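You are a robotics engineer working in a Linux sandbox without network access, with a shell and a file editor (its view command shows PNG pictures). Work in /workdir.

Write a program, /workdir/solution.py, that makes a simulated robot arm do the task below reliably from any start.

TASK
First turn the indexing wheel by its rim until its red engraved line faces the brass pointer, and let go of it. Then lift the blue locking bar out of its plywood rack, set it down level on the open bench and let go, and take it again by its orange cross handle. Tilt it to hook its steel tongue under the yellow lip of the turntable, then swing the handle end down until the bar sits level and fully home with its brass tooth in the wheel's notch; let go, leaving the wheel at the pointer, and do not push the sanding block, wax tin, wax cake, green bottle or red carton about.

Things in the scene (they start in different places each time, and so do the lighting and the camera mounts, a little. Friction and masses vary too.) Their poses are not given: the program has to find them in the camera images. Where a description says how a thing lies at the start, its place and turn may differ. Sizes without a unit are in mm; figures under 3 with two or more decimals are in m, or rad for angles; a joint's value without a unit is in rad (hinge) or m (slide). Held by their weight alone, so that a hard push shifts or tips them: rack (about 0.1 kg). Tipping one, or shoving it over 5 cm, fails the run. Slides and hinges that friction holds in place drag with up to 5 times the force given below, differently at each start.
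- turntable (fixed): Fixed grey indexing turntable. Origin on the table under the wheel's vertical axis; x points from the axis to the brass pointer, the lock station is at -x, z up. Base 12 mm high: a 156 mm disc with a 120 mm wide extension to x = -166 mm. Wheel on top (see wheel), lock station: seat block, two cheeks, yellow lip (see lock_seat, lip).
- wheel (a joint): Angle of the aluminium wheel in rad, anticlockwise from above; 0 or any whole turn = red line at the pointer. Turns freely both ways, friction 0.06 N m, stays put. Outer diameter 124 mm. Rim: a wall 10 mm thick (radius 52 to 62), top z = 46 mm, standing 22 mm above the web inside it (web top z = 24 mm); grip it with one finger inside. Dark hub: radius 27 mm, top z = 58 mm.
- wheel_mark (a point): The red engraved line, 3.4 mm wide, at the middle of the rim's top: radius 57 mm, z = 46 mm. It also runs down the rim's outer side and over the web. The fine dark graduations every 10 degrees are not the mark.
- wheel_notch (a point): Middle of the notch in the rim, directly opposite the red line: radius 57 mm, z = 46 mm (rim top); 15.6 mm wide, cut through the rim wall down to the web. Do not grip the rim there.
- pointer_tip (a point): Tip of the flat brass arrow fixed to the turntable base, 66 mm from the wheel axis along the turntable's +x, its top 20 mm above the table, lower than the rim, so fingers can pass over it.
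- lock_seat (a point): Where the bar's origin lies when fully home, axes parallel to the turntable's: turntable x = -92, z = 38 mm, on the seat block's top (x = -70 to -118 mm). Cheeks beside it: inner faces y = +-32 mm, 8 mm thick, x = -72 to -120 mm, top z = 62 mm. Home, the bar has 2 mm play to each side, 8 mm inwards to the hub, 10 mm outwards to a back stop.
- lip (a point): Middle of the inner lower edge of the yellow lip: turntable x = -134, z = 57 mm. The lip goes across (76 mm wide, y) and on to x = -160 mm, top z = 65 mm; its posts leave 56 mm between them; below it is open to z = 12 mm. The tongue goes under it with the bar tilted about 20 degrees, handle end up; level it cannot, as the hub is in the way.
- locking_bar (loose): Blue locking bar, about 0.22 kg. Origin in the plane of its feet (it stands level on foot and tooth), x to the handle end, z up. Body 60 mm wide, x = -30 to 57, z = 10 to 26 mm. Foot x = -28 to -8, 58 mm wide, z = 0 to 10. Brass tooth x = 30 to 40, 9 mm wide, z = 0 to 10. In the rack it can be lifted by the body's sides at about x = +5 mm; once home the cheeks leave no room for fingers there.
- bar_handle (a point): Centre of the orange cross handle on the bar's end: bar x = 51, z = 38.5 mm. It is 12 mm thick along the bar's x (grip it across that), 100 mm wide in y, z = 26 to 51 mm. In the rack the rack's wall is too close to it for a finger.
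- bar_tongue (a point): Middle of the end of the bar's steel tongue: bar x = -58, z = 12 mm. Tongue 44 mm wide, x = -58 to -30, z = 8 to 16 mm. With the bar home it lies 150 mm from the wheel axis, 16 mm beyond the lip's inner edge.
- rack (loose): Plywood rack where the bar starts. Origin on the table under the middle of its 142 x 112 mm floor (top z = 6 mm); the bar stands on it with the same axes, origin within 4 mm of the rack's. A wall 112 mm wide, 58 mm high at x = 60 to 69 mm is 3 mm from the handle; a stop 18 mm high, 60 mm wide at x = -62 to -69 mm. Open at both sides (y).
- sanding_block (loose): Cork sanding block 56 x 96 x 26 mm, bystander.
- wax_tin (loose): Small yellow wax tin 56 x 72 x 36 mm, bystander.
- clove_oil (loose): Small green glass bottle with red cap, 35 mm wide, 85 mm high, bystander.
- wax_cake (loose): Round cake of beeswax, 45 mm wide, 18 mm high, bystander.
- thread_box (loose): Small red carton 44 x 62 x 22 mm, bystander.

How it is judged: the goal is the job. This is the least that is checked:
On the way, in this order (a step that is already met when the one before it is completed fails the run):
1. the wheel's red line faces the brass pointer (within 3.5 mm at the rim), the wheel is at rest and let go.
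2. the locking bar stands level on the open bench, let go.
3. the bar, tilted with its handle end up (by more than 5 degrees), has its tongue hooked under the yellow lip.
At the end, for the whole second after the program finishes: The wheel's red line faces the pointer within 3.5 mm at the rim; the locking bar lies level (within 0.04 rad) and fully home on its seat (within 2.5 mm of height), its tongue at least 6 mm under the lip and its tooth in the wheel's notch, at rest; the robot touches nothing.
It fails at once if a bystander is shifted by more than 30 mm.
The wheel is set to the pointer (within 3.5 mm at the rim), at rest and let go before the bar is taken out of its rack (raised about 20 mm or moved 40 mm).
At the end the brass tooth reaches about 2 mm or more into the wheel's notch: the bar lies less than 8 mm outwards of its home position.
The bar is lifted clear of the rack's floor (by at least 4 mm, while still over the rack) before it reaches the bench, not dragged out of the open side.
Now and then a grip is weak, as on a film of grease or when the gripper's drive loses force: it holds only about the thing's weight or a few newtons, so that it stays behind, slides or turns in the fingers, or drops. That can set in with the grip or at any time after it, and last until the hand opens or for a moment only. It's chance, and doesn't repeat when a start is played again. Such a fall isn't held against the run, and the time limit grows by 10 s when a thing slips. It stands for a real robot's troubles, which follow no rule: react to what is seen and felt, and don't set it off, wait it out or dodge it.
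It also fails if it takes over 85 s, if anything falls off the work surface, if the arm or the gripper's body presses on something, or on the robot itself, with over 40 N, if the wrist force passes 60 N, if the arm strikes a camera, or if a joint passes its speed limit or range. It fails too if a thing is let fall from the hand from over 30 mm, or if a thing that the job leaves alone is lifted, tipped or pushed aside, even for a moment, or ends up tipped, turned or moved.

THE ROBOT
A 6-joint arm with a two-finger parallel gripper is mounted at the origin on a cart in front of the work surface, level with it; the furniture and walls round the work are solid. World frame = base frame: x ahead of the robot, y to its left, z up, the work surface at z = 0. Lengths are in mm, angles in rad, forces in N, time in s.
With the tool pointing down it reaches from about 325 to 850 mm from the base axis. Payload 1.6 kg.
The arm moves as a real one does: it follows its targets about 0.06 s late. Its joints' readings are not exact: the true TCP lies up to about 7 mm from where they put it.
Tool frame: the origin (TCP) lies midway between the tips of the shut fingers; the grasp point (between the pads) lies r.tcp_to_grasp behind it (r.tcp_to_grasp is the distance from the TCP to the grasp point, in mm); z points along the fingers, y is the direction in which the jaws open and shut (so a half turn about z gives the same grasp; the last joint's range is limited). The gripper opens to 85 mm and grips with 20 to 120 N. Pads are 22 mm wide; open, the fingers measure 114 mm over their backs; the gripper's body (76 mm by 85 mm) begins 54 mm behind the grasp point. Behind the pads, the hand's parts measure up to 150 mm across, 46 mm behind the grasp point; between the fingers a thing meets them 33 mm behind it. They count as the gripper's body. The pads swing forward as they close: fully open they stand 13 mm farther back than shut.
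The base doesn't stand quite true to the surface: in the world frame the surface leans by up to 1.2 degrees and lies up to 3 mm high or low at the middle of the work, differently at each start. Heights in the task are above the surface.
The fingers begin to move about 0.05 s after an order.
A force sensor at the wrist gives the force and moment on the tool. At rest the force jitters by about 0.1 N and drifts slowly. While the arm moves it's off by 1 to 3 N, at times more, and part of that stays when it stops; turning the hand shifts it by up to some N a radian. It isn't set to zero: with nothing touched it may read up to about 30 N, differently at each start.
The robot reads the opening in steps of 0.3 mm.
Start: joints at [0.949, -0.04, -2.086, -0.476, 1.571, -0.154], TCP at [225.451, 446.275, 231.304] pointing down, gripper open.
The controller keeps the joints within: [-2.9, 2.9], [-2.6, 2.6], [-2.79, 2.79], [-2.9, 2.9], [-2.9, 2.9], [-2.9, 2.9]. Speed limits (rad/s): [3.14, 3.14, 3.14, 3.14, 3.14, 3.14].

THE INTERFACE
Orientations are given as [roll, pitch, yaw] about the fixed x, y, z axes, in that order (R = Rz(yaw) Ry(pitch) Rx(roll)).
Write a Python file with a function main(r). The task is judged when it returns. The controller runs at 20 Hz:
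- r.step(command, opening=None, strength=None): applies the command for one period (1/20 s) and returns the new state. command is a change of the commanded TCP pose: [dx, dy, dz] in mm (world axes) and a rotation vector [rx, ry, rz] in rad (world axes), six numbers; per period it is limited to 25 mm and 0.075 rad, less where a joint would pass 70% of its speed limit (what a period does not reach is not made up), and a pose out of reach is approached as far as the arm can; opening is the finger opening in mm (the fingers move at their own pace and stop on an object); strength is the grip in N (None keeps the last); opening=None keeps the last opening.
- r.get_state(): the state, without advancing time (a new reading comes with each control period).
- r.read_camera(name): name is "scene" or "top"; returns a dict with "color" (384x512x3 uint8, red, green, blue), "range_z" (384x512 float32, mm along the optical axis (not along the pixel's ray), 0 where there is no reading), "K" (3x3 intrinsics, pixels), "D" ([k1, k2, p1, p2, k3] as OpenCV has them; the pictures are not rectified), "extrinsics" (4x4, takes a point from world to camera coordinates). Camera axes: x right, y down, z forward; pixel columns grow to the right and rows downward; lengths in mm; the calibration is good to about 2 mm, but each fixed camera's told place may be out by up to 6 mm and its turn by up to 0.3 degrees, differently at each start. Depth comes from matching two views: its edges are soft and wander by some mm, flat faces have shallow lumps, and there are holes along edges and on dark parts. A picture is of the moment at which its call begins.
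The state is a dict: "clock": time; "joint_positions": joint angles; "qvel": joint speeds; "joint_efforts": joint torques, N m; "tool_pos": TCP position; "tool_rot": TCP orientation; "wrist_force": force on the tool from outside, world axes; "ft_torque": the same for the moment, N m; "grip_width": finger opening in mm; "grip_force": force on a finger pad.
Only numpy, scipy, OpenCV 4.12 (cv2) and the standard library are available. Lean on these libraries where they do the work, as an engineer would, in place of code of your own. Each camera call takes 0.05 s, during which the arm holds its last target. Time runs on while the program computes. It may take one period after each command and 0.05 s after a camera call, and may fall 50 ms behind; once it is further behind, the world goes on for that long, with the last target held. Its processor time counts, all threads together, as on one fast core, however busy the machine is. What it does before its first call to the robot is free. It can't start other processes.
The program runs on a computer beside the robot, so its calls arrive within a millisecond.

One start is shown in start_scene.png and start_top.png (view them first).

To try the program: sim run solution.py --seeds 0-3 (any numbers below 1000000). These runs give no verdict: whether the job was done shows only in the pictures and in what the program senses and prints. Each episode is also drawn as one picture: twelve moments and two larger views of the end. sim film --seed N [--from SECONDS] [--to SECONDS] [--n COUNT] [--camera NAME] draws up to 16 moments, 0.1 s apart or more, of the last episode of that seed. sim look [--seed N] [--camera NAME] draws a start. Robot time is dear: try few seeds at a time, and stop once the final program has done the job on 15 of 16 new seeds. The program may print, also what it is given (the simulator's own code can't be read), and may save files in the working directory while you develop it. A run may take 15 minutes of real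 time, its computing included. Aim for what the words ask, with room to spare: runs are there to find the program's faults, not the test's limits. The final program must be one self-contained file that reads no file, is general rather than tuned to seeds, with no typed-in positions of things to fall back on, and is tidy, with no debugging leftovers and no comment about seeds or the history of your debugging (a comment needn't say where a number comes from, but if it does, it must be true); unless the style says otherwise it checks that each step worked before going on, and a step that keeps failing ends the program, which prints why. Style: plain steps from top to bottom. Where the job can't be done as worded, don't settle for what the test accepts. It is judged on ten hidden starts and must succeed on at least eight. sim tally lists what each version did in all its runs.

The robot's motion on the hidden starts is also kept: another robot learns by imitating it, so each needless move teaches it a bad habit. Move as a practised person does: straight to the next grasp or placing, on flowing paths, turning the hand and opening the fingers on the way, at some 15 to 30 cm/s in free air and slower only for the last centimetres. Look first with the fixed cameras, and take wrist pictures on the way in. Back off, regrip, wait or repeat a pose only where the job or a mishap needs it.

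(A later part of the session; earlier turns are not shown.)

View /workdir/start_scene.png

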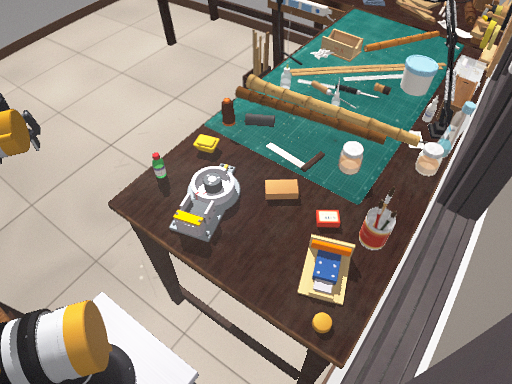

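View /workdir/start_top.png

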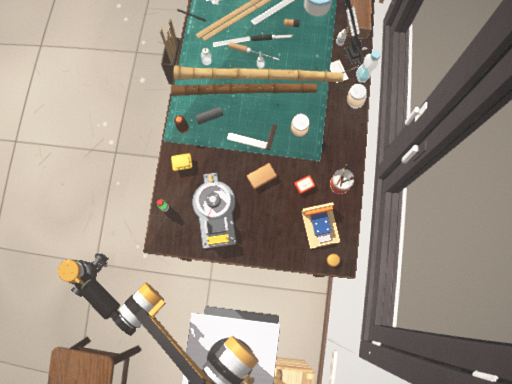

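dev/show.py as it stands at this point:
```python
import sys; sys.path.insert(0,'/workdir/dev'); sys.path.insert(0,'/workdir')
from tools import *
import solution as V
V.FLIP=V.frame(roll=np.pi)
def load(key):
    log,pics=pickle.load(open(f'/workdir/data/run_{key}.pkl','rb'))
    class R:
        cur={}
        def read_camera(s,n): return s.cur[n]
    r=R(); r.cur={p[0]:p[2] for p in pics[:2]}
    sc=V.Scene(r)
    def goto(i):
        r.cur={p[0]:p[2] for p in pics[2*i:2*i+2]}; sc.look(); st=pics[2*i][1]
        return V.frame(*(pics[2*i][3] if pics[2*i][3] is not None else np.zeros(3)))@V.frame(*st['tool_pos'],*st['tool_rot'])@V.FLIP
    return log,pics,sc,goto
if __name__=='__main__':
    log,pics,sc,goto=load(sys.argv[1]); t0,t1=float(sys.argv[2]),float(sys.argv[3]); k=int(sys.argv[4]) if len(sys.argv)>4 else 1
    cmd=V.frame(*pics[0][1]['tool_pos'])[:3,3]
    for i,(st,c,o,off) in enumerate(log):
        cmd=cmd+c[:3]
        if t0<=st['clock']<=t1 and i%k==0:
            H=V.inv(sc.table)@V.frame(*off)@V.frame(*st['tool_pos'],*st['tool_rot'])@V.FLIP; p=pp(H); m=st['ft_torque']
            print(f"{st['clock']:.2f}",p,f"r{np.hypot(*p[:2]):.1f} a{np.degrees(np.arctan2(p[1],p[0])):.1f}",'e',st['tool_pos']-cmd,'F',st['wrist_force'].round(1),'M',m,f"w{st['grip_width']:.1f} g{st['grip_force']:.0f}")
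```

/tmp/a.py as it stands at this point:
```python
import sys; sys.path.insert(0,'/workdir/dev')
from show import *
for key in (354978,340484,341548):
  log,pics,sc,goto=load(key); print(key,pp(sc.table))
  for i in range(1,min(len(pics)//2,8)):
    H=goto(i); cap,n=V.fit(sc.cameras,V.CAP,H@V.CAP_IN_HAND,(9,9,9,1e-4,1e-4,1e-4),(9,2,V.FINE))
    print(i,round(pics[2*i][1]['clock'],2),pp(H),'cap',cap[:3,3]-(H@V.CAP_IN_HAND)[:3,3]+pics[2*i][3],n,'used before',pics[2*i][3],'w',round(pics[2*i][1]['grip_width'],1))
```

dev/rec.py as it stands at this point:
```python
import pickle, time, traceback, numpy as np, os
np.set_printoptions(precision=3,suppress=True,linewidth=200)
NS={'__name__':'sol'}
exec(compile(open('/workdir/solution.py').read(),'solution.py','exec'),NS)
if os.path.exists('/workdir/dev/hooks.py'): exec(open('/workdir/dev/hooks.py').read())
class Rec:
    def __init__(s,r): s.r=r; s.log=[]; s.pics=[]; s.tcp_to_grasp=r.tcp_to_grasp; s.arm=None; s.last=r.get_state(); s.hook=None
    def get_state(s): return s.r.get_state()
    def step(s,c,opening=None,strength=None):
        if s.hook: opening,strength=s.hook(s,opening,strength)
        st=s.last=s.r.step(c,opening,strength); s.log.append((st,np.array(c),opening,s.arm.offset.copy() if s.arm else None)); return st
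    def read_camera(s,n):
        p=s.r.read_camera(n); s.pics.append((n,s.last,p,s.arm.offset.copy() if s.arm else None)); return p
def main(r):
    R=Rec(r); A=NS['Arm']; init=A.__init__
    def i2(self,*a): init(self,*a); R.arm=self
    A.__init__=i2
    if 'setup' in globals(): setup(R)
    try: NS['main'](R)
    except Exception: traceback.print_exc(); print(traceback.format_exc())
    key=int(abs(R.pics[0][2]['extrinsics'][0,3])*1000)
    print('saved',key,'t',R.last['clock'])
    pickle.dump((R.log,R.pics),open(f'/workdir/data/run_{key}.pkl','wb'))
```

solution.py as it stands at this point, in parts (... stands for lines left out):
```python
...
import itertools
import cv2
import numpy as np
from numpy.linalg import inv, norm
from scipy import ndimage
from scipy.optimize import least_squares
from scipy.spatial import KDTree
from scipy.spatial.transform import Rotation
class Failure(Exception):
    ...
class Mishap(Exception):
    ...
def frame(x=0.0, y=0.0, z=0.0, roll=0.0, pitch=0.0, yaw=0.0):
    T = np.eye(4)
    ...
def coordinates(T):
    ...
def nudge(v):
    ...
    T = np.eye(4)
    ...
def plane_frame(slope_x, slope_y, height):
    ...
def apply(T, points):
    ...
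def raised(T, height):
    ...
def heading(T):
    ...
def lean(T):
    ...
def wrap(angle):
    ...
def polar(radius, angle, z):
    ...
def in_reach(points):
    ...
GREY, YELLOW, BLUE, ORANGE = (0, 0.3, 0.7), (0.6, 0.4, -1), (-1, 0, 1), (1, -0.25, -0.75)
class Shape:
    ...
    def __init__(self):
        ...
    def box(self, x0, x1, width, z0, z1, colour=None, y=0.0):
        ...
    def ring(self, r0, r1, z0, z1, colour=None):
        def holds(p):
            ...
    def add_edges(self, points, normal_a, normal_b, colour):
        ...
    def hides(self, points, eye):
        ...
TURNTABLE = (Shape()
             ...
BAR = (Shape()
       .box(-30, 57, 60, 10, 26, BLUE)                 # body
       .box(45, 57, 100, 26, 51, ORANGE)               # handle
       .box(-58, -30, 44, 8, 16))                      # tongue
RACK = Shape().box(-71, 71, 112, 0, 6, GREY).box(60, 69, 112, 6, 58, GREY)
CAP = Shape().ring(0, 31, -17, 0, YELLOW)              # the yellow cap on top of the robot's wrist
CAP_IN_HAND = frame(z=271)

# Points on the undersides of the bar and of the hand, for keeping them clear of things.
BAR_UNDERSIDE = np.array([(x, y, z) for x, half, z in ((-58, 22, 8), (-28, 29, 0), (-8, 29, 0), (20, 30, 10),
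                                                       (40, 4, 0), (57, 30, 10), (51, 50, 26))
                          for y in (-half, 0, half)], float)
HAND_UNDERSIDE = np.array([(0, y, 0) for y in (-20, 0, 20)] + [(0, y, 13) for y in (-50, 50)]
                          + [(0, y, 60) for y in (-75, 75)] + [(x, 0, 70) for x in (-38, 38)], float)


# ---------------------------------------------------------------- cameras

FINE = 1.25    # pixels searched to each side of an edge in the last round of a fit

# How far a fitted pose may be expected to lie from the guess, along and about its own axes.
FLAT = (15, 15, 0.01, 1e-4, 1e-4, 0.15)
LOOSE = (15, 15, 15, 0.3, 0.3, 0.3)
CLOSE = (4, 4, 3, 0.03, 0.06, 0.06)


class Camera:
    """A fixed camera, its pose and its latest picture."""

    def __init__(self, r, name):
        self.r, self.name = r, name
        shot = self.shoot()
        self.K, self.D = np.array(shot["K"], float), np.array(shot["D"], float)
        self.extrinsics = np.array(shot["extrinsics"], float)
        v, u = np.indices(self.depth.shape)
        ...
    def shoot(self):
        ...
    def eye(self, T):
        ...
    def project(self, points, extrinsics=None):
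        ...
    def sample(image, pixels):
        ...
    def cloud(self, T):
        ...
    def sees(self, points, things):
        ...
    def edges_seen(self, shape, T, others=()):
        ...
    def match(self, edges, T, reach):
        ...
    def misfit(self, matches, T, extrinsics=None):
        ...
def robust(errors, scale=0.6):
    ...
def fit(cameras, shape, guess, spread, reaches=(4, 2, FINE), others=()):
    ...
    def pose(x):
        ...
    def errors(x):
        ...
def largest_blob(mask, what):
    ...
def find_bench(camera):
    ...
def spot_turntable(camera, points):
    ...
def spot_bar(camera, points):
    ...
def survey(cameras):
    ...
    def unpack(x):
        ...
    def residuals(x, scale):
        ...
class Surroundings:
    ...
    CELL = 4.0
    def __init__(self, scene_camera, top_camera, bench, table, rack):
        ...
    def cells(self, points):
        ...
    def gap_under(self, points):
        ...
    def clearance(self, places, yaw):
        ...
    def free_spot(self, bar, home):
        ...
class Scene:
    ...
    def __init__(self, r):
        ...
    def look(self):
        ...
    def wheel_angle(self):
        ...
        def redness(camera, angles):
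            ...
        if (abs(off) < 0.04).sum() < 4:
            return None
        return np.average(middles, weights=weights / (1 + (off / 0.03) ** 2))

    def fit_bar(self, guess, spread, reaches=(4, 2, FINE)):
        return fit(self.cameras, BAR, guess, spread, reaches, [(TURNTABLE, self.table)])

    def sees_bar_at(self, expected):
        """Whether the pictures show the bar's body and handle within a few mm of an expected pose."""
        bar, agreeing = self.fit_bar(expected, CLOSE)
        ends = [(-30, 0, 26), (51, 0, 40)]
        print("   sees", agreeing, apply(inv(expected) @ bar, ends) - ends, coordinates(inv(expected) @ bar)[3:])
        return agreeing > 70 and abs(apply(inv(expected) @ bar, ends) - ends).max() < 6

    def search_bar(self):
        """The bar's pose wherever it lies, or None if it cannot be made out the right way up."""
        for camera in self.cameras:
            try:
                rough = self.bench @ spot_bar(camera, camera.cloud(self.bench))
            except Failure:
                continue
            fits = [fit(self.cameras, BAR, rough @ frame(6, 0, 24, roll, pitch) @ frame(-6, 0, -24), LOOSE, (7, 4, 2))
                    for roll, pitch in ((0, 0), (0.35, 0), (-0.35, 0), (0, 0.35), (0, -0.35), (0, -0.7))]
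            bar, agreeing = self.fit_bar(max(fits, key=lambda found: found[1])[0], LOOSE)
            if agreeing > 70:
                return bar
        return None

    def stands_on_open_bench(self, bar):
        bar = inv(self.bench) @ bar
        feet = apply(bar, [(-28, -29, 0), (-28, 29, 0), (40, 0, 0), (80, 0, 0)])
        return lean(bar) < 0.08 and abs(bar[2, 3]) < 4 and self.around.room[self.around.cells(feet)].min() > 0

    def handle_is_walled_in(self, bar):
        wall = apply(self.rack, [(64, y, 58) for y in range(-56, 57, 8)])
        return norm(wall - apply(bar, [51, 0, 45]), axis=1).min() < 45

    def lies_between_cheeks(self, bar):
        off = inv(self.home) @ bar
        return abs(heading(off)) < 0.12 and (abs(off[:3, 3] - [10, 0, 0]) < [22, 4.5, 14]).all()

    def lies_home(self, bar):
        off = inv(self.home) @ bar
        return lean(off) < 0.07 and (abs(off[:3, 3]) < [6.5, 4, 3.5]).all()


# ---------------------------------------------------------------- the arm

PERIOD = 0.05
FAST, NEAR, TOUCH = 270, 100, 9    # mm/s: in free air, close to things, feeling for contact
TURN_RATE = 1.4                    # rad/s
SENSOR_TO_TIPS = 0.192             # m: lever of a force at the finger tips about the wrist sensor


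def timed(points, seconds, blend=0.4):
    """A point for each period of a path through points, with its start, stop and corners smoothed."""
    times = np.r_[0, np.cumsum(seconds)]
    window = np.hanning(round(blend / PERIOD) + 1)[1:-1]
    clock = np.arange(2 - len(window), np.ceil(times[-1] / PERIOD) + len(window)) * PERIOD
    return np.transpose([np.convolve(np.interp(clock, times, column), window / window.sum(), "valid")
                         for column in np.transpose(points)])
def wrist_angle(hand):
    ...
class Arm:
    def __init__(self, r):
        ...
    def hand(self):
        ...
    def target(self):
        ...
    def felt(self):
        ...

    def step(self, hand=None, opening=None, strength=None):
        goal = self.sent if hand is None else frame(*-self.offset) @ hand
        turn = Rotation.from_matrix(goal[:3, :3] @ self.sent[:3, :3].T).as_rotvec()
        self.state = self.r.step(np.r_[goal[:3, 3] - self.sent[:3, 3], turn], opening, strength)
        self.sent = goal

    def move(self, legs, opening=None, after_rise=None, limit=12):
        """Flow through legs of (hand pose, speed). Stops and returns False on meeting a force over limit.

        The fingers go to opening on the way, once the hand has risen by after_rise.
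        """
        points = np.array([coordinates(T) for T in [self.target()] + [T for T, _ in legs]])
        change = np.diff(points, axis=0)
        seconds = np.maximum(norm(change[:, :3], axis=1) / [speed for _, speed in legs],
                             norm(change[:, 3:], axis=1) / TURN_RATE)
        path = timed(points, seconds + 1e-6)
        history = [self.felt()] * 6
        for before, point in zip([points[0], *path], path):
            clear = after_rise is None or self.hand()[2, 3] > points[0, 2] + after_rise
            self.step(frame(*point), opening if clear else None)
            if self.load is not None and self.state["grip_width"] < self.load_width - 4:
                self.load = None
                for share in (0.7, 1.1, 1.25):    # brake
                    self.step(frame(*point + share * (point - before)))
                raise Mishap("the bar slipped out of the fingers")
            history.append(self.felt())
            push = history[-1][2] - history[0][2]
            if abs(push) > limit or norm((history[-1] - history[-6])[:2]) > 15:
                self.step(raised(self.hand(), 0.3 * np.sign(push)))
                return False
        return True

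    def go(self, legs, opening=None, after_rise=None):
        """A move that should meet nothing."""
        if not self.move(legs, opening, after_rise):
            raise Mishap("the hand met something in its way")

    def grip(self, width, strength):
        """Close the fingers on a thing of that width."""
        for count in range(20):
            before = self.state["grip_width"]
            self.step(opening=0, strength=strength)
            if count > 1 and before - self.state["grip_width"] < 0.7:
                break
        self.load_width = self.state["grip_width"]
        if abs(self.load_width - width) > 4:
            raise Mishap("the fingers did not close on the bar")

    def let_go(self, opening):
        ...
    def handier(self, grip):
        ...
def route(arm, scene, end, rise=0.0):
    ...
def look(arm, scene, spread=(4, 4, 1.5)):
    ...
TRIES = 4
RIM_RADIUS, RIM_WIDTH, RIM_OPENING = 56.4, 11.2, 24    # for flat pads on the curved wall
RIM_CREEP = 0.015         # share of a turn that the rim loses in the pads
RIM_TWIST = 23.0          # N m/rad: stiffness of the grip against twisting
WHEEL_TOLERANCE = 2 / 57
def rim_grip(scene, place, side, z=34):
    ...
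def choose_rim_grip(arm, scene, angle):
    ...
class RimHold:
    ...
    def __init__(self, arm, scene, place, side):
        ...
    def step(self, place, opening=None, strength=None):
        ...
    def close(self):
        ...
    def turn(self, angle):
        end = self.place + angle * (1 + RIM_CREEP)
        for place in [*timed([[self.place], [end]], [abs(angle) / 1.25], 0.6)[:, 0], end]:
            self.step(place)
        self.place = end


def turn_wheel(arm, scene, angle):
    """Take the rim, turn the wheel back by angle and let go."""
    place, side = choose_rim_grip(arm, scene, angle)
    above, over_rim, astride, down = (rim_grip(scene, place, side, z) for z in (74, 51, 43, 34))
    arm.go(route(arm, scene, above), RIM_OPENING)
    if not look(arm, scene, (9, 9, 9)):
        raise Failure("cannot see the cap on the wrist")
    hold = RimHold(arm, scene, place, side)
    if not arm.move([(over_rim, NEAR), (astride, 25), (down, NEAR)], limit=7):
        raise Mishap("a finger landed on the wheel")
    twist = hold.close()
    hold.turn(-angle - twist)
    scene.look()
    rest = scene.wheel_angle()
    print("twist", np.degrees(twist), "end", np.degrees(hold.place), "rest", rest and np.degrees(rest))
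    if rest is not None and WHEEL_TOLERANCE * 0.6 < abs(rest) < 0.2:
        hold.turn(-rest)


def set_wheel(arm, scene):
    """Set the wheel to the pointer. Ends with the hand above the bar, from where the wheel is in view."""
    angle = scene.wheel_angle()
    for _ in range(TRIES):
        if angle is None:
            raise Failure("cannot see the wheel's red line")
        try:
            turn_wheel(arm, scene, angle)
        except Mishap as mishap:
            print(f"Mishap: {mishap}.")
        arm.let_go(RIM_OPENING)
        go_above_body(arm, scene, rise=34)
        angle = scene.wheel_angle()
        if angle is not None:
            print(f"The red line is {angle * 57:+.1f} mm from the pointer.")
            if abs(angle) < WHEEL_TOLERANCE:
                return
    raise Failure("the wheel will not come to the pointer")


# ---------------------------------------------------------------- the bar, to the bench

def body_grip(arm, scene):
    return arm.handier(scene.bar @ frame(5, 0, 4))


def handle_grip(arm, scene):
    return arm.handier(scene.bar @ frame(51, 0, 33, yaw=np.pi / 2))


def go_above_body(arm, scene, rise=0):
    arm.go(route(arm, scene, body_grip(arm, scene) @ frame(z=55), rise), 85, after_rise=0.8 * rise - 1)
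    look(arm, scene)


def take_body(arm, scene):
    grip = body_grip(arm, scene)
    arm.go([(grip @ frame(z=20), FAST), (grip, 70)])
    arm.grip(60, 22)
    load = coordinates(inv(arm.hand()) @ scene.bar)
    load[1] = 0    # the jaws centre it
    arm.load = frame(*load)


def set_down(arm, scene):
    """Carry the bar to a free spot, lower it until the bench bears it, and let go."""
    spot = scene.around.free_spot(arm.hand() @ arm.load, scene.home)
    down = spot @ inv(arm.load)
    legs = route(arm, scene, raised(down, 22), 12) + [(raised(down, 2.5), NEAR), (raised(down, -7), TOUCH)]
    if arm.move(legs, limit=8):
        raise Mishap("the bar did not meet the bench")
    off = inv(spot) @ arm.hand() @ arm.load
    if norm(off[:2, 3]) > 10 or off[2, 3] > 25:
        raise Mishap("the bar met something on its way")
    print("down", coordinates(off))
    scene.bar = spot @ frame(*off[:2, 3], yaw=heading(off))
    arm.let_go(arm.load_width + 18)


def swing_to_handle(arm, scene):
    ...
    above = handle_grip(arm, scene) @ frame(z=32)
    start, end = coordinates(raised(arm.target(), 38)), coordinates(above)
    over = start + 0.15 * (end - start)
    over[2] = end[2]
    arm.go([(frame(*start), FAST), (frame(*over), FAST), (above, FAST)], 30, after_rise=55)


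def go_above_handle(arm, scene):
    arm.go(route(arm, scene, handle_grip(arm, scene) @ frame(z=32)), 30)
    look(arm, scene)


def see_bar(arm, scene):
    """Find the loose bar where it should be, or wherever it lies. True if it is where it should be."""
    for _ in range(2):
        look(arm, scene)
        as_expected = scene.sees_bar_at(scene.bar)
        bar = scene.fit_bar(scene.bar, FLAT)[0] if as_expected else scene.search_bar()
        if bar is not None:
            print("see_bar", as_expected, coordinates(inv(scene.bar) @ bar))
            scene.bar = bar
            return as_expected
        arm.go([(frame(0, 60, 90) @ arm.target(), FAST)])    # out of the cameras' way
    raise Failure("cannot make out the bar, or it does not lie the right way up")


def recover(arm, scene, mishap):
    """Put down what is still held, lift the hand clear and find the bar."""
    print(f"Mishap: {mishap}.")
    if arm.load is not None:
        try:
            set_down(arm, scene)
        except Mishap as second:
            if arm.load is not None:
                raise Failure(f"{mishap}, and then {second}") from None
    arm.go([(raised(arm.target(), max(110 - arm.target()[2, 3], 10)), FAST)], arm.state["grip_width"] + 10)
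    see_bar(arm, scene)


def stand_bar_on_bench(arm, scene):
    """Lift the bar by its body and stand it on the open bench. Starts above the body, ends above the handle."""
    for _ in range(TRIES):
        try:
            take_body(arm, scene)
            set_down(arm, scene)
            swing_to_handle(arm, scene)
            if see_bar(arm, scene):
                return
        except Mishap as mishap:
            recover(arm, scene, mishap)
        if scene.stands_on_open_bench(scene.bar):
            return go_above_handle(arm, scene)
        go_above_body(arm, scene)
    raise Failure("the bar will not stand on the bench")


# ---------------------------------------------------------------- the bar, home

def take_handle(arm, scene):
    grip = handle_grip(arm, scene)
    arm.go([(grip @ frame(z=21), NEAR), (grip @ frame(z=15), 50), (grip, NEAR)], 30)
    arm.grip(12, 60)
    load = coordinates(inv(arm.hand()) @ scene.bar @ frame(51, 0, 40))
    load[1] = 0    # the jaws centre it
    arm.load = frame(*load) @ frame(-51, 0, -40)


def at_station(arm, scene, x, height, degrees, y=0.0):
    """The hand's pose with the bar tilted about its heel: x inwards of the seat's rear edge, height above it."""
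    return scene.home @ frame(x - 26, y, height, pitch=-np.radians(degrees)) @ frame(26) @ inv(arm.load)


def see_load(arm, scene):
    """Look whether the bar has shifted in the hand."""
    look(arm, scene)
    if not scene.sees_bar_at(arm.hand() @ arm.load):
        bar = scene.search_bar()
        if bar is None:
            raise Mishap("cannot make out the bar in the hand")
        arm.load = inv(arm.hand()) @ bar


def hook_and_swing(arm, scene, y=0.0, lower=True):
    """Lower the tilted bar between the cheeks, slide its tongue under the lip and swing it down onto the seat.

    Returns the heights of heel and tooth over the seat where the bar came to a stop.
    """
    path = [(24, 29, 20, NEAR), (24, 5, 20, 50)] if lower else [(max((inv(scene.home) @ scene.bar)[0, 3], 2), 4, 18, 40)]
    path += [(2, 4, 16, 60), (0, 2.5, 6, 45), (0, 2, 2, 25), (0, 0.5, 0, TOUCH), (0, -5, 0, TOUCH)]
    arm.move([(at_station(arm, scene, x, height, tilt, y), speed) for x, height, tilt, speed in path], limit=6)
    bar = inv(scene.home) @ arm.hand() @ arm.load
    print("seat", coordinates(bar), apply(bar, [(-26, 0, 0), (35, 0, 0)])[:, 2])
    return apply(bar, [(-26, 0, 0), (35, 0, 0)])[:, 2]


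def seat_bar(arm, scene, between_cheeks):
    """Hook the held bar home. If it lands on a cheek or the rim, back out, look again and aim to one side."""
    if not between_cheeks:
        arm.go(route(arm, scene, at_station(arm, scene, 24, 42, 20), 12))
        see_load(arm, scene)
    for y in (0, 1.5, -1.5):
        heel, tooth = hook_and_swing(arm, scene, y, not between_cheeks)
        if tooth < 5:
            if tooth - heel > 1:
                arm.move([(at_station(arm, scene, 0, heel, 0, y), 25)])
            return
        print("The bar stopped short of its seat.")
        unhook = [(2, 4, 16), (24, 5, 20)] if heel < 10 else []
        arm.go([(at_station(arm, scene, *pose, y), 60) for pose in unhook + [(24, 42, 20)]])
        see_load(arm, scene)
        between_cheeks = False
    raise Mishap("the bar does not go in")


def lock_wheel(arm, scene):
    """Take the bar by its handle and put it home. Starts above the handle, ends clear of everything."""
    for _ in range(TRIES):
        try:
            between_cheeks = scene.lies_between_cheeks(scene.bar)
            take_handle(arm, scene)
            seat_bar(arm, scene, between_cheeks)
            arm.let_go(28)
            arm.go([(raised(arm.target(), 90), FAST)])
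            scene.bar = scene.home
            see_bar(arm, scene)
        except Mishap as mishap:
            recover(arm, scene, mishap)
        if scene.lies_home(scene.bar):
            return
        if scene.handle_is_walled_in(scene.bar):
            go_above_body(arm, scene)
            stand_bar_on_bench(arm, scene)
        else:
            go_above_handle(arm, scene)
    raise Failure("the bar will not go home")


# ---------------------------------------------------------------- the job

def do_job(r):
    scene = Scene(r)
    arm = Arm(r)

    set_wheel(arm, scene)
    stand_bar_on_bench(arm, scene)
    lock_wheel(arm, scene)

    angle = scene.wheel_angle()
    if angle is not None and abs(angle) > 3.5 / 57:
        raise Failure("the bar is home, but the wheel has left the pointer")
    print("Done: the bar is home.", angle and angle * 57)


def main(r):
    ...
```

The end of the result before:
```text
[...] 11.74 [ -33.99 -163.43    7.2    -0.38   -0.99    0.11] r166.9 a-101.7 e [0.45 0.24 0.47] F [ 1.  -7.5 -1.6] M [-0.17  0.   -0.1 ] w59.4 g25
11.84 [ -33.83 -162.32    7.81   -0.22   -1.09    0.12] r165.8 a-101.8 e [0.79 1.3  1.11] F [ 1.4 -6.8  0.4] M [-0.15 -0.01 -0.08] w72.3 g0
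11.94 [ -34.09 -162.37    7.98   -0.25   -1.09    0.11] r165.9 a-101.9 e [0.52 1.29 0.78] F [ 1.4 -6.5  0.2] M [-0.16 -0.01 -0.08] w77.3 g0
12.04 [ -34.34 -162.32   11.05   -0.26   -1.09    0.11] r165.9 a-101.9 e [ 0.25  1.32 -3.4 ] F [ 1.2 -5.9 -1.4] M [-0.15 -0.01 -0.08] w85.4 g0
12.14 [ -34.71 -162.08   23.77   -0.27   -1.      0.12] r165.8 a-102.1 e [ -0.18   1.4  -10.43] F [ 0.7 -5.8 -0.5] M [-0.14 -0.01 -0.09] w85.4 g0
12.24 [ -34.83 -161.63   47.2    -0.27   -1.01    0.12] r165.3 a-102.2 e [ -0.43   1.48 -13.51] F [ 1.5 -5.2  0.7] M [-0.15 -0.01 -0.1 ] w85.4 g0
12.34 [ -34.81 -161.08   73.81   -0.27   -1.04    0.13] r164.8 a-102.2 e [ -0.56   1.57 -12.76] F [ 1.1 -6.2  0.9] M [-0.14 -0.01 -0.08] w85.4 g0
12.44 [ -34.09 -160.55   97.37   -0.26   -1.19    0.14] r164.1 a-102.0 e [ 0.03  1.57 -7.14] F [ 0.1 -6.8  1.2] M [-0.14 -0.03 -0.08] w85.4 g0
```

```bash
cd /workdir; cat > /tmp/a.py <<'E'
import sys; sys.path.insert(0,'/workdir/dev')
from show import *
truth={354978:(3.43,.75),340484:(3.91,.85),341548:(3.6,0),347552:(4.83,.52)}
for key in truth:
  log,pics,sc,goto=load(key)
  i=[i for i in range(len(pics)//2) if abs(pp(V.inv(sc.table)@goto(i))[3])>15][0]; H=goto(i); t=pics[2*i][1]['clock']
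  off=[l[3] for l in log if l[0]['clock']>t][0]; H=V.frame(*off-pics[2*i][3])@H
  # commanded hover pose gives the load
  j=[k for k,l in enumerate(log) if l[0]['clock']<=t][-1]
  sent=V.frame(*pics[0][1]['tool_pos'],*pics[0][1]['tool_rot'])
  for l in log[:j+1]:
      sent[:3,3]+=l[1][:3]; sent[:3,:3]=cv2.Rodrigues(l[1][3:])[0]@sent[:3,:3]
  cmd=V.frame(*pics[2*i][3])@sent@V.FLIP
  load_=V.inv(cmd)@sc.home@V.frame(-2,0,42,pitch=-np.radians(20))@V.frame(26)
  T=H@load_; print(key,'truth x,y',truth[key],pp(load_))
  for sp in ((4,1e-3,2,1e-4,.02,1e-4),(4,1e-3,2,1e-4,1e-4,1e-4),(4,2,1e-3,1e-4,1e-4,1e-4),(4,2,1e-3,1e-4,.02,.02)):
      b,n=sc.fit_bar(T,sp); d=V.inv(T)@b; print('   ',sp,V.apply(d,[-26,0,0])+[26,0,0],V.apply(d,[35,0,0])-[35,0,0],n)
E
python3 /tmp/a.py
```

```text
354978 truth x,y (3.43, 0.75) [ -0.08  51.05 -33.68   0.01   0.1  -89.84]
    (4, 0.001, 2, 0.0001, 0.02, 0.0001) [3.07 0.   0.89] [3.07 0.   1.36] 197
    (4, 0.001, 2, 0.0001, 0.0001, 0.0001) [ 2.81 -0.    1.14] [2.81 0.   1.14] 195
    (4, 2, 0.001, 0.0001, 0.0001, 0.0001) [ 2.78  1.18 -0.  ] [2.78 1.18 0.  ] 205
    (4, 2, 0.001, 0.0001, 0.02, 0.02) [ 3.04  1.1  -0.21] [3.04 1.18 0.29] 206
340484 truth x,y (3.91, 0.85) [ -0.13  51.08 -33.57  -0.08   0.15 -89.95]
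    (4, 0.001, 2, 0.0001, 0.02, 0.0001) [ 3.6  -0.    0.43] [3.6  0.   0.99] 159
    (4, 0.001, 2, 0.0001, 0.0001, 0.0001) [ 3.27 -0.    0.69] [3.27 0.   0.69] 154
    (4, 2, 0.001, 0.0001, 0.0001, 0.0001) [ 3.31  1.35 -0.  ] [3.31 1.35 0.  ] 172
    (4, 2, 0.001, 0.0001, 0.02, 0.02) [ 3.44  1.09 -0.19] [3.43 1.58 0.25] 175
341548 truth x,y (3.6, 0) [ -0.47  51.13 -34.75  -0.1    0.19 -89.8 ]
    (4, 0.001, 2, 0.0001, 0.02, 0.0001) [ 3.82 -0.    0.73] [3.81 0.   1.2 ] 151
    (4, 0.001, 2, 0.0001, 0.0001, 0.0001) [ 3.58 -0.    0.94] [3.58 0.   0.94] 150
    (4, 2, 0.001, 0.0001, 0.0001, 0.0001) [ 3.6   1.25 -0.  ] [3.6  1.25 0.  ] 170
    (4, 2, 0.001, 0.0001, 0.02, 0.02) [ 3.71  0.96 -0.19] [3.71 1.48 0.26] 172
347552 truth x,y (4.83, 0.52) [ -1.36  51.03 -34.77  -0.26   0.05 -89.99]
    (4, 0.001, 2, 0.0001, 0.02, 0.0001) [ 4.13 -0.    1.34] [4.13 0.   1.81] 156
    (4, 0.001, 2, 0.0001, 0.0001, 0.0001) [ 3.92 -0.    1.57] [3.92 0.   1.57] 154
    (4, 2, 0.001, 0.0001, 0.0001, 0.0001) [ 4.06  1.14 -0.  ] [4.06 1.14 0.  ] 156
    (4, 2, 0.001, 0.0001, 0.02, 0.02) [ 4.22  1.02 -0.2 ] [4.22 1.23 0.27] 156
```

```bash
cd /workdir; python3 - <<'E'
s=open('solution.py').read()
def rep(a,b):
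    global s
    assert s.count(a)==1,(s.count(a),a); s=s.replace(a,b)
def between(a,b,new):
    global s
    i=s.index(a); j=s.index(b,i); s=s[:i]+new+s[j:]
between("FLAT = (15","\n\nclass Camera",'''FLAT = (15, 15, 0.01, 1e-4, 1e-4, 0.15)    # standing level
HELD = (4, 0.01, 2, 1e-4, 0.02, 1e-4)      # sagging in the grip on the handle
CLOSE = (4, 4, 3, 0.03, 0.06, 0.06)
LOOSE = (15, 15, 15, 0.3, 0.3, 0.3)
''')
between("    def sees_bar_at(","# ---------------------------------------------------------------- the arm",'''    def sees_bar_at(self, expected):
        """Whether the pictures show both ends of the bar within a few mm of an expected pose."""
        bar, agreeing = self.fit_bar(expected, CLOSE)
        return agreeing > 70 and abs(apply(inv(expected) @ bar, BAR_ENDS) - BAR_ENDS).max() < 7

    def search_bar(self):
        """The bar's pose wherever it lies, or None if it cannot be made out the right way up."""
        for camera in self.cameras:
            try:
                rough = self.bench @ spot_bar(camera, camera.cloud(self.bench))
            except Failure:
                continue
            fits = [fit(self.cameras, BAR, rough @ frame(6, 0, 24, roll, pitch) @ frame(-6, 0, -24), LOOSE, (7, 4, 2))
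                    for roll, pitch in ((0, 0), (0.35, 0), (-0.35, 0), (0, 0.35), (0, -0.35), (0, -0.7))]
            bar, agreeing = self.fit_bar(max(fits, key=lambda found: found[1])[0], LOOSE)
            if agreeing > 70:
                return self.settled(bar)
        return None

    def settled(self, bar):
        """A freely fitted pose is rough. Where the bar rests on something known, fit it again as resting there."""
        if self.lies_between_cheeks(bar):
            x, _, z, _, pitch, _ = coordinates(inv(self.home) @ bar)
            return self.fit_bar(self.home @ frame(x, 0, max(z, 0), pitch=pitch), (4, 0.01, 1, 1e-4, 0.1, 1e-4))[0]
        floor = self.rack @ frame(z=6) if (abs((inv(self.rack) @ bar)[:2, 3]) < [71, 56]).all() else self.bench
        above = inv(floor) @ bar
        if lean(above) < 0.1 and above[2, 3] < 4:
            return self.fit_bar(floor @ frame(*above[:2, 3], yaw=heading(above)), FLAT)[0]
        return bar

    def stands_on_open_bench(self, bar):
        bar = inv(self.bench) @ bar
        feet = apply(bar, [(-28, -29, 0), (-28, 29, 0), (40, 0, 0), (80, 0, 0)])
        return lean(bar) < 0.05 and abs(bar[2, 3]) < 3 and self.around.room[self.around.cells(feet)].min() > 0

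    def handle_is_walled_in(self, bar):
        wall = apply(self.rack, [(64, y, 58) for y in range(-56, 57, 8)])
        return norm(wall - apply(bar, [51, 0, 45]), axis=1).min() < 45

    def lies_between_cheeks(self, bar):
        off = inv(self.home) @ bar
        return abs(heading(off)) < 0.12 and (abs(off[:3, 3] - [12, 0, 0]) < [26, 6, 14]).all()

    def lies_home(self, bar):
        x, y, z = (apply(inv(self.home) @ bar, BAR_ENDS) - BAR_ENDS).T
        return -5.5 < x.min() and x.max() < 9 and abs(y).max() < 5 and z.max() < 4


''')
rep("# Points on the undersides","BAR_ENDS = np.array([(-30, 0, 26), (51, 0, 40)], float)\n\n# Points on the undersides")
between("    def move(self","    def grip(self",'''    def move(self, legs, opening=None, after_rise=0, limit=12):
        """Flow through legs of (hand pose, speed). Stops and returns False on meeting a force over limit.

        The fingers go to opening on the way, once the hand has risen by after_rise.
        """
        points = np.array([coordinates(T) for T in [self.target()] + [T for T, _ in legs]])
        change = np.diff(points, axis=0)
        seconds = np.maximum(norm(change[:, :3], axis=1) / [speed for _, speed in legs],
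                             norm(change[:, 3:], axis=1) / TURN_RATE)
        path = timed(points, seconds + 1e-6)
        history = [self.felt()]
        for before, point in zip([points[0], *path], path):
            clear = after_rise <= 0 or self.hand()[2, 3] > points[0, 2] + after_rise
            self.step(frame(*point), opening if clear else None)
            if self.load is not None and self.state["grip_width"] < self.load_width - 4:
                self.load = None
                for share in (0.7, 1.1, 1.25):    # brake
                    self.step(frame(*point + share * (point - before)))
                raise Mishap("the bar slipped out of the fingers")
            history.append(self.felt())
            push = history[-1][2] - np.median(history, 0)[2]
            knock = norm((history[-1] - history[-6:][0])[:2])
            slack = 0.5 * norm((point - before)[:3])    # the readings are rougher at speed
            if push > limit + slack or max(-push, knock) > 15 + slack:
                self.step(raised(self.hand(), 0.3 * np.sign(push)))
                return False
        return True

    def go(self, legs, opening=None, after_rise=0):
        """A move that should meet nothing."""
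        if not self.move(legs, opening, after_rise):
            raise Mishap("the hand met something in its way")

''')
between("def turn_wheel(","# ---------------------------------------------------------------- the bar, to the bench",'''def turn_wheel(arm, scene, angle):
    """Take the rim and turn the wheel back by angle. Returns the angle left, if the red line shows past the hand."""
    place, side = choose_rim_grip(arm, scene, angle)
    above, over_rim, astride, down = (rim_grip(scene, place, side, z) for z in (74, 51, 43, 34))
    arm.go(route(arm, scene, above), RIM_OPENING)
    if not look(arm, scene, (9, 9, 9)):
        raise Failure("cannot see the cap on the wrist")
    hold = RimHold(arm, scene, place, side)
    if not arm.move([(over_rim, NEAR), (astride, 25), (down, NEAR)], limit=6):
        raise Mishap("a finger landed on the wheel")
    twist = hold.close()
    hold.turn(-angle - twist)
    scene.look()
    left = scene.wheel_angle()
    if left is not None and 0.7 * WHEEL_TOLERANCE < abs(left) < 0.15:
        hold.turn(-left)
        scene.look()
        left = scene.wheel_angle()
    return left


def set_wheel(arm, scene):
    """Set the wheel to the pointer. Ends with the hand above the bar, from where the wheel is in full view."""
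    angle = scene.wheel_angle()
    for _ in range(TRIES):
        if angle is None:
            raise Failure("cannot see the wheel's red line")
        try:
            angle = turn_wheel(arm, scene, angle)
        except Mishap as mishap:
            print(f"Mishap: {mishap}.")
            angle = None
        arm.let_go(RIM_OPENING)
        if angle is None or abs(angle) < WHEEL_TOLERANCE:
            go_above_body(arm, scene)
            look(arm, scene)
            angle = scene.wheel_angle()
        if angle is not None:
            print(f"The red line is {angle * 57:+.1f} mm from the pointer.")
            if abs(angle) < WHEEL_TOLERANCE:
                return
    raise Failure("the wheel will not come to the pointer")


''')
between("def go_above_body(","def take_body(",'''def go_above_body(arm, scene):
    rise = max(62 - (inv(scene.bench) @ arm.target())[2, 3], 0)    # out of the wheel before the fingers open
    arm.go(route(arm, scene, body_grip(arm, scene) @ frame(z=55), rise), 85, after_rise=rise)


def go_above_handle(arm, scene):
    arm.go(route(arm, scene, handle_grip(arm, scene) @ frame(z=32)), 30)


''')
rep("arm.go([(grip @ frame(z=20), FAST), (grip, 70)])","arm.go([(grip @ frame(z=20), FAST), (grip, 70)], 85)")
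rep("if arm.move(legs, limit=8):","if arm.move(legs, limit=5):")
rep('''    print("down", coordinates(off))\n''',"")
between("def go_above_handle(arm, scene):\n    arm.go(route(arm, scene, handle_grip(arm, scene) @ frame(z=32)), 30)\n    look","def see_bar(","")
rep('''            print("see_bar", as_expected, coordinates(inv(scene.bar) @ bar))\n''',"")
rep("max(110 - arm.target()[2, 3], 10)), FAST)], arm.state[\"grip_width\"] + 10)","max(75 - arm.target()[2, 3], 30)), FAST)], arm.state[\"grip_width\"] + 10)")
rep('''        if scene.stands_on_open_bench(scene.bar):
            return go_above_handle(arm, scene)
        go_above_body(arm, scene)
''','''        if scene.stands_on_open_bench(scene.bar):
            go_above_handle(arm, scene)
            if see_bar(arm, scene):
                return
        go_above_body(arm, scene)
        see_bar(arm, scene)
''')
between("def see_load(","# ---------------------------------------------------------------- the job",'''def see_load(arm, scene):
    """Look how the bar sits in the hand."""
    look(arm, scene)
    expected = arm.hand() @ arm.load
    if not scene.sees_bar_at(expected @ frame(2)):    # the grip gives a little under the bar's weight
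        bar = scene.search_bar()
        if bar is None:
            raise Failure("cannot make out the bar in the hand")
        arm.load = inv(arm.hand()) @ bar
        raise Mishap("the bar has shifted in the fingers")
    arm.load = inv(arm.hand()) @ scene.fit_bar(expected, HELD)[0]


def seat_bar(arm, scene, between_cheeks):
    """Lower the tilted bar between the cheeks, slide its tongue under the lip and swing it down onto the seat.

    If it lands on a cheek or on the rim, back out, look again and aim a little to one side.
    """
    def legs(path):
        return [(at_station(arm, scene, x, height, tilt, aim), speed) for x, height, tilt, speed in path]

    if between_cheeks:
        entry = [(max((inv(scene.home) @ scene.bar)[0, 3], 1), 4.5, 18, 40)]
    else:
        arm.go(route(arm, scene, at_station(arm, scene, *OVER_STATION), 12))
        see_load(arm, scene)
        entry = LOWER
    for aim in (0, 1.5, -1.5):
        arm.move(legs(entry + HOOK + SWING), limit=5)
        heel, tooth = apply(inv(scene.home) @ arm.hand() @ arm.load, [(-26, 0, 0), (35, 0, 0)])[:, 2]
        if tooth < 5:    # in the notch: the rim's top is 8 mm above the seat
            if tooth - heel > 1.5:
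                arm.move(legs([(SEATED, heel, 0, 25)]))
            return
        print("The bar stopped short of its seat.")
        unhook = HOOK + LOWER[1:] if heel < 10 else []
        arm.go(legs(unhook + [(*OVER_STATION, NEAR)]))
        see_load(arm, scene)
        entry = LOWER
    raise Mishap("the bar does not go in")


def lock_wheel(arm, scene):
    """Take the bar by its handle and put it home. Starts above the handle, ends clear of everything."""
    for _ in range(TRIES):
        try:
            take_handle(arm, scene)
            seat_bar(arm, scene, scene.lies_between_cheeks(scene.bar))
            arm.let_go(28)
            arm.go([(raised(arm.target(), 80), FAST)])
            scene.bar = scene.home @ frame(SEATED)
            see_bar(arm, scene)
        except Mishap as mishap:
            recover(arm, scene, mishap)
        if scene.lies_home(scene.bar):
            return
        if scene.handle_is_walled_in(scene.bar):
            go_above_body(arm, scene)
            see_bar(arm, scene)
            stand_bar_on_bench(arm, scene)
        else:
            go_above_handle(arm, scene)
            see_bar(arm, scene)
    raise Failure("the bar will not go home")


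''')
rep("def take_handle(",'''# The bar's way home, as (x, height, tilt in degrees, speed); see at_station.
SEATED = -2    # the middle of the play in which the tooth is well in the notch and the bar clear of the hub
OVER_STATION = (23, 42, 20)
LOWER = [(23, 29, 20, NEAR), (23, 5, 20, 55)]
HOOK = [(0, 4.5, 16, 60)]
SWING = [(SEATED, 3, 6, 45), (SEATED, 2.3, 2, 25), (SEATED, 0.8, 0, TOUCH), (SEATED, -5, 0, TOUCH)]


def take_handle(''')
rep('''    print("Done: the bar is home.", angle and angle * 57)''','''    x, y = (inv(scene.home) @ scene.bar)[:2, 3]
    line = "is out of view" if angle is None else f"{angle * 57:+.1f} mm from the pointer"
    print(f"Done: the bar lies {x:+.1f} mm inwards of home and {y:+.1f} mm aside, the red line {line}.")''')
open('solution.py','w').write(s)
E
cat > dev/hooks.py <<'E'
def setup(R):
    S=NS; inv=np.linalg.inv; co=S['coordinates']
    def wrap(name,after):
        f=S[name]
        def g(*a,**k):
            r=f(*a,**k); after(r,*a); return r
        S[name]=g
    t=lambda: round(R.last['clock'],2)
    wrap('turn_wheel',lambda r,arm,sc,a: print(t(),'turned',round(np.degrees(a)),'left',r and round(np.degrees(r),2),arm.offset))
    wrap('see_bar',lambda r,arm,sc: print(t(),'see_bar',r,'rel home',co(inv(sc.home)@sc.bar)))
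    wrap('seat_bar',lambda r,arm,sc,b: print(t(),'seat',b,co(inv(sc.home)@arm.hand()@arm.load)))
    Sc=S['Scene']; f=Sc.sees_bar_at
    def sees(self,e):
        b,n=self.fit_bar(e,S['CLOSE']); E=S['BAR_ENDS']; print('    sees',n,(S['apply'](inv(e)@b,E)-E).ravel().round(1)); return f(self,e)
    Sc.sees_bar_at=sees
    if 'extra' in globals(): extra(R)
if os.path.exists('/workdir/dev/extra.py'): exec(open('/workdir/dev/extra.py').read())
E
sim run dev/rec.py --seeds 6-11
```

```text
seed 6: ran (23.02 s, 0.42 s of it while the program computed)
  peaks (forces smoothed over 0.04 s; joint_speed as a share of its limit): {'wrist_N': 20.25, 'joint_speed': 0.47}
  printed:
    6.92 turned 159 left None [4.055 0.583 0.952]
    The red line is -0.3 mm from the pointer.
        sees 170 [ 0.6 -0.8  1.   0.2 -0.8  2.8]
    15.77 see_bar True rel home [  49.848 -197.719  -38.      -0.      -0.       0.004]
        sees 171 [ 1.8  1.  -1.2  1.5  1.7  0.6]
    20.77 seat False [ 0.323  1.181 -0.349  0.005 -0.004 -0.001]
        sees 180 [ 5.5  3.6 -1.8  5.5  2.7 -1.7]
    21.57 see_bar True rel home [ 2.932  2.31  -0.    -0.     0.    -0.009]
    Done: the bar lies +2.9 mm inwards of home and +2.3 mm aside, the red line -0.3 mm from the pointer.
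    saved 341548 t 21.5667
seed 7: ran (19.87 s, 0.28 s of it while the program computed)
  peaks (forces smoothed over 0.04 s; joint_speed as a share of its limit): {'wrist_N': 24.33, 'joint_speed': 0.45}
  printed:
    5.83 turned 88 left 0.21 [1.503 0.363 4.235]
    The red line is -0.4 mm from the pointer.
        sees 158 [-3.1 -0.4  0.5 -3.5  0.2  2.8]
    12.88 see_bar True rel home [  49.298 -162.542  -38.      -0.      -0.       0.014]
        sees 162 [2.  1.1 0.4 1.7 1.6 2. ]
    17.68 seat False [-1.653  1.43   0.574  0.005  0.     0.   ]
        sees 179 [ 2.6  3.8 -1.4  2.6  3.6 -1.3]
    18.48 see_bar True rel home [ 0.091  2.745 -0.    -0.     0.     0.001]
    Done: the bar lies +0.1 mm inwards of home and +2.7 mm aside, the red line -0.4 mm from the pointer.
    saved 347552 t 18.475
seed 8: ran (28.3 s, 0.4 s of it while the program computed)
  peaks (forces smoothed over 0.04 s; joint_speed as a share of its limit): {'wrist_N': 23.3, 'joint_speed': 0.45}
  printed:
    6.69 turned 146 left None [ 5.104 -2.205  3.484]
    The red line is -2.3 mm from the pointer.
    13.64 turned -2 left 0.84 [ 6.037 -2.333  4.221]
    The red line is +0.7 mm from the pointer.
        sees 143 [-0.3 -1.4  1.4 -0.5 -1.9  2.5]
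    21.29 see_bar True rel home [ -22.714 -155.618  -38.      -0.      -0.      -0.007]
        sees 147 [ 1.4  1.  -1.4  1.1  2.1  0.4]
    26.04 seat False [-0.504 -0.297 -0.068 -0.002  0.002 -0.001]
        sees 162 [ 4.4  1.4 -2.6  4.2  1.4 -1.7]
    26.84 see_bar True rel home [ 1.43   0.555 -0.    -0.     0.     0.005]
    Done: the bar lies +1.4 mm inwards of home and +0.6 mm aside, the red line +0.5 mm from the pointer.
    saved 355547 t 26.8417
seed 9: ran (19.52 s, 0.17 s of it while the program computed)
  peaks (forces smoothed over 0.04 s; joint_speed as a share of its limit): {'wrist_N': 24.32, 'joint_speed': 0.53}
  printed:
    6.17 turned 131 left None [4.264 3.253 2.883]
    The red line is -1.7 mm from the pointer.
        sees 166 [-0.7  0.   0.4 -1.2 -0.4  2.8]
    12.57 see_bar True rel home [ -40.324 -135.584  -38.       0.      -0.      -0.004]
        sees 145 [ 0.6 -0.3 -0.7  0.3  1.7  1.2]
    17.32 seat False [-0.718  0.365 -0.612 -0.002  0.001 -0.001]
        sees 170 [ 3.4  2.  -2.4  3.1  1.2 -0.8]
    18.12 see_bar True rel home [ 0.842  0.899 -0.    -0.    -0.    -0.003]
    Done: the bar lies +0.8 mm inwards of home and +0.9 mm aside, the red line -1.3 mm from the pointer.
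    saved 336363 t 18.1167
seed 10: ran (20.54 s, 0.24 s of it while the program computed)
  peaks (forces smoothed over 0.04 s; joint_speed as a share of its limit): {'wrist_N': 34.88, 'joint_speed': 0.45}
  printed:
    6.28 turned 109 left None [3.245 0.346 3.951]
    The red line is +1.5 mm from the pointer.
        sees 168 [0.6 0.5 1.5 0.4 0.6 2.7]
    13.43 see_bar True rel home [  50.947 -169.813  -38.      -0.      -0.       0.002]
        sees 174 [ 1.4  2.2 -1.4  1.1  1.9  0.1]
    18.28 seat False [-0.245  0.424 -0.531  0.003 -0.003 -0.   ]
        sees 174 [ 4.   3.1 -1.9  4.   2.2 -1.5]
    19.08 see_bar True rel home [ 1.417  1.659 -0.    -0.    -0.    -0.008]
    Done: the bar lies +1.4 mm inwards of home and +1.7 mm aside, the red line +1.6 mm from the pointer.
    saved 355096 t 19.0833
seed 11: ran (22.64 s, 0.34 s of it while the program computed)
  peaks (forces smoothed over 0.04 s; joint_speed as a share of its limit): {'wrist_N': 13.48, 'joint_speed': 0.45}
  printed:
    5.74 turned 73 left -0.67 [-4.964 -1.866  3.503]
    The red line is -1.1 mm from the pointer.
    Mishap: the bar slipped out of the fingers.
        sees 151 [-2.1  0.7 -2.8 -2.3  1.  -1.6]
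    9.89 see_bar True rel home [ 141.169 -277.775  -32.       0.       0.       0.356]
        sees 128 [ 0.6 -0.1 -0.8  0.6 -0.  -0.8]
    10.49 see_bar True rel home [ 141.381 -277.672  -32.       0.       0.       0.356]
        sees 171 [-1.5 -0.3  1.5 -1.8 -0.8  3.2]
    15.39 see_bar True rel home [  26.045 -155.351  -38.      -0.      -0.      -0.003]
        sees 199 [ 1.1  2.  -0.9  0.9  2.   0.3]
    20.39 seat False [-1.762  1.974  0.071  0.007 -0.001  0.001]
        sees 170 [ 0.5  2.8 -2.2  0.5  3.6 -1.9]
    21.19 see_bar True rel home [-2.145  2.075 -0.    -0.     0.     0.012]
    Done: the bar lies -2.1 mm inwards of home and +2.1 mm aside, the red line -1.0 mm from the pointer.
    saved 344607 t 21.1917
seed 6 drawn, picture: /workdir/pics/film_35_6.png
seed 7 drawn, picture: /workdir/pics/film_35_7.png
seed 8 drawn, picture: /workdir/pics/film_35_8.png
seed 9 drawn, picture: /workdir/pics/film_35_9.png
seed 10 drawn, picture: /workdir/pics/film_35_10.png
seed 11 drawn, picture: /workdir/pics/film_35_11.png
6 run
```

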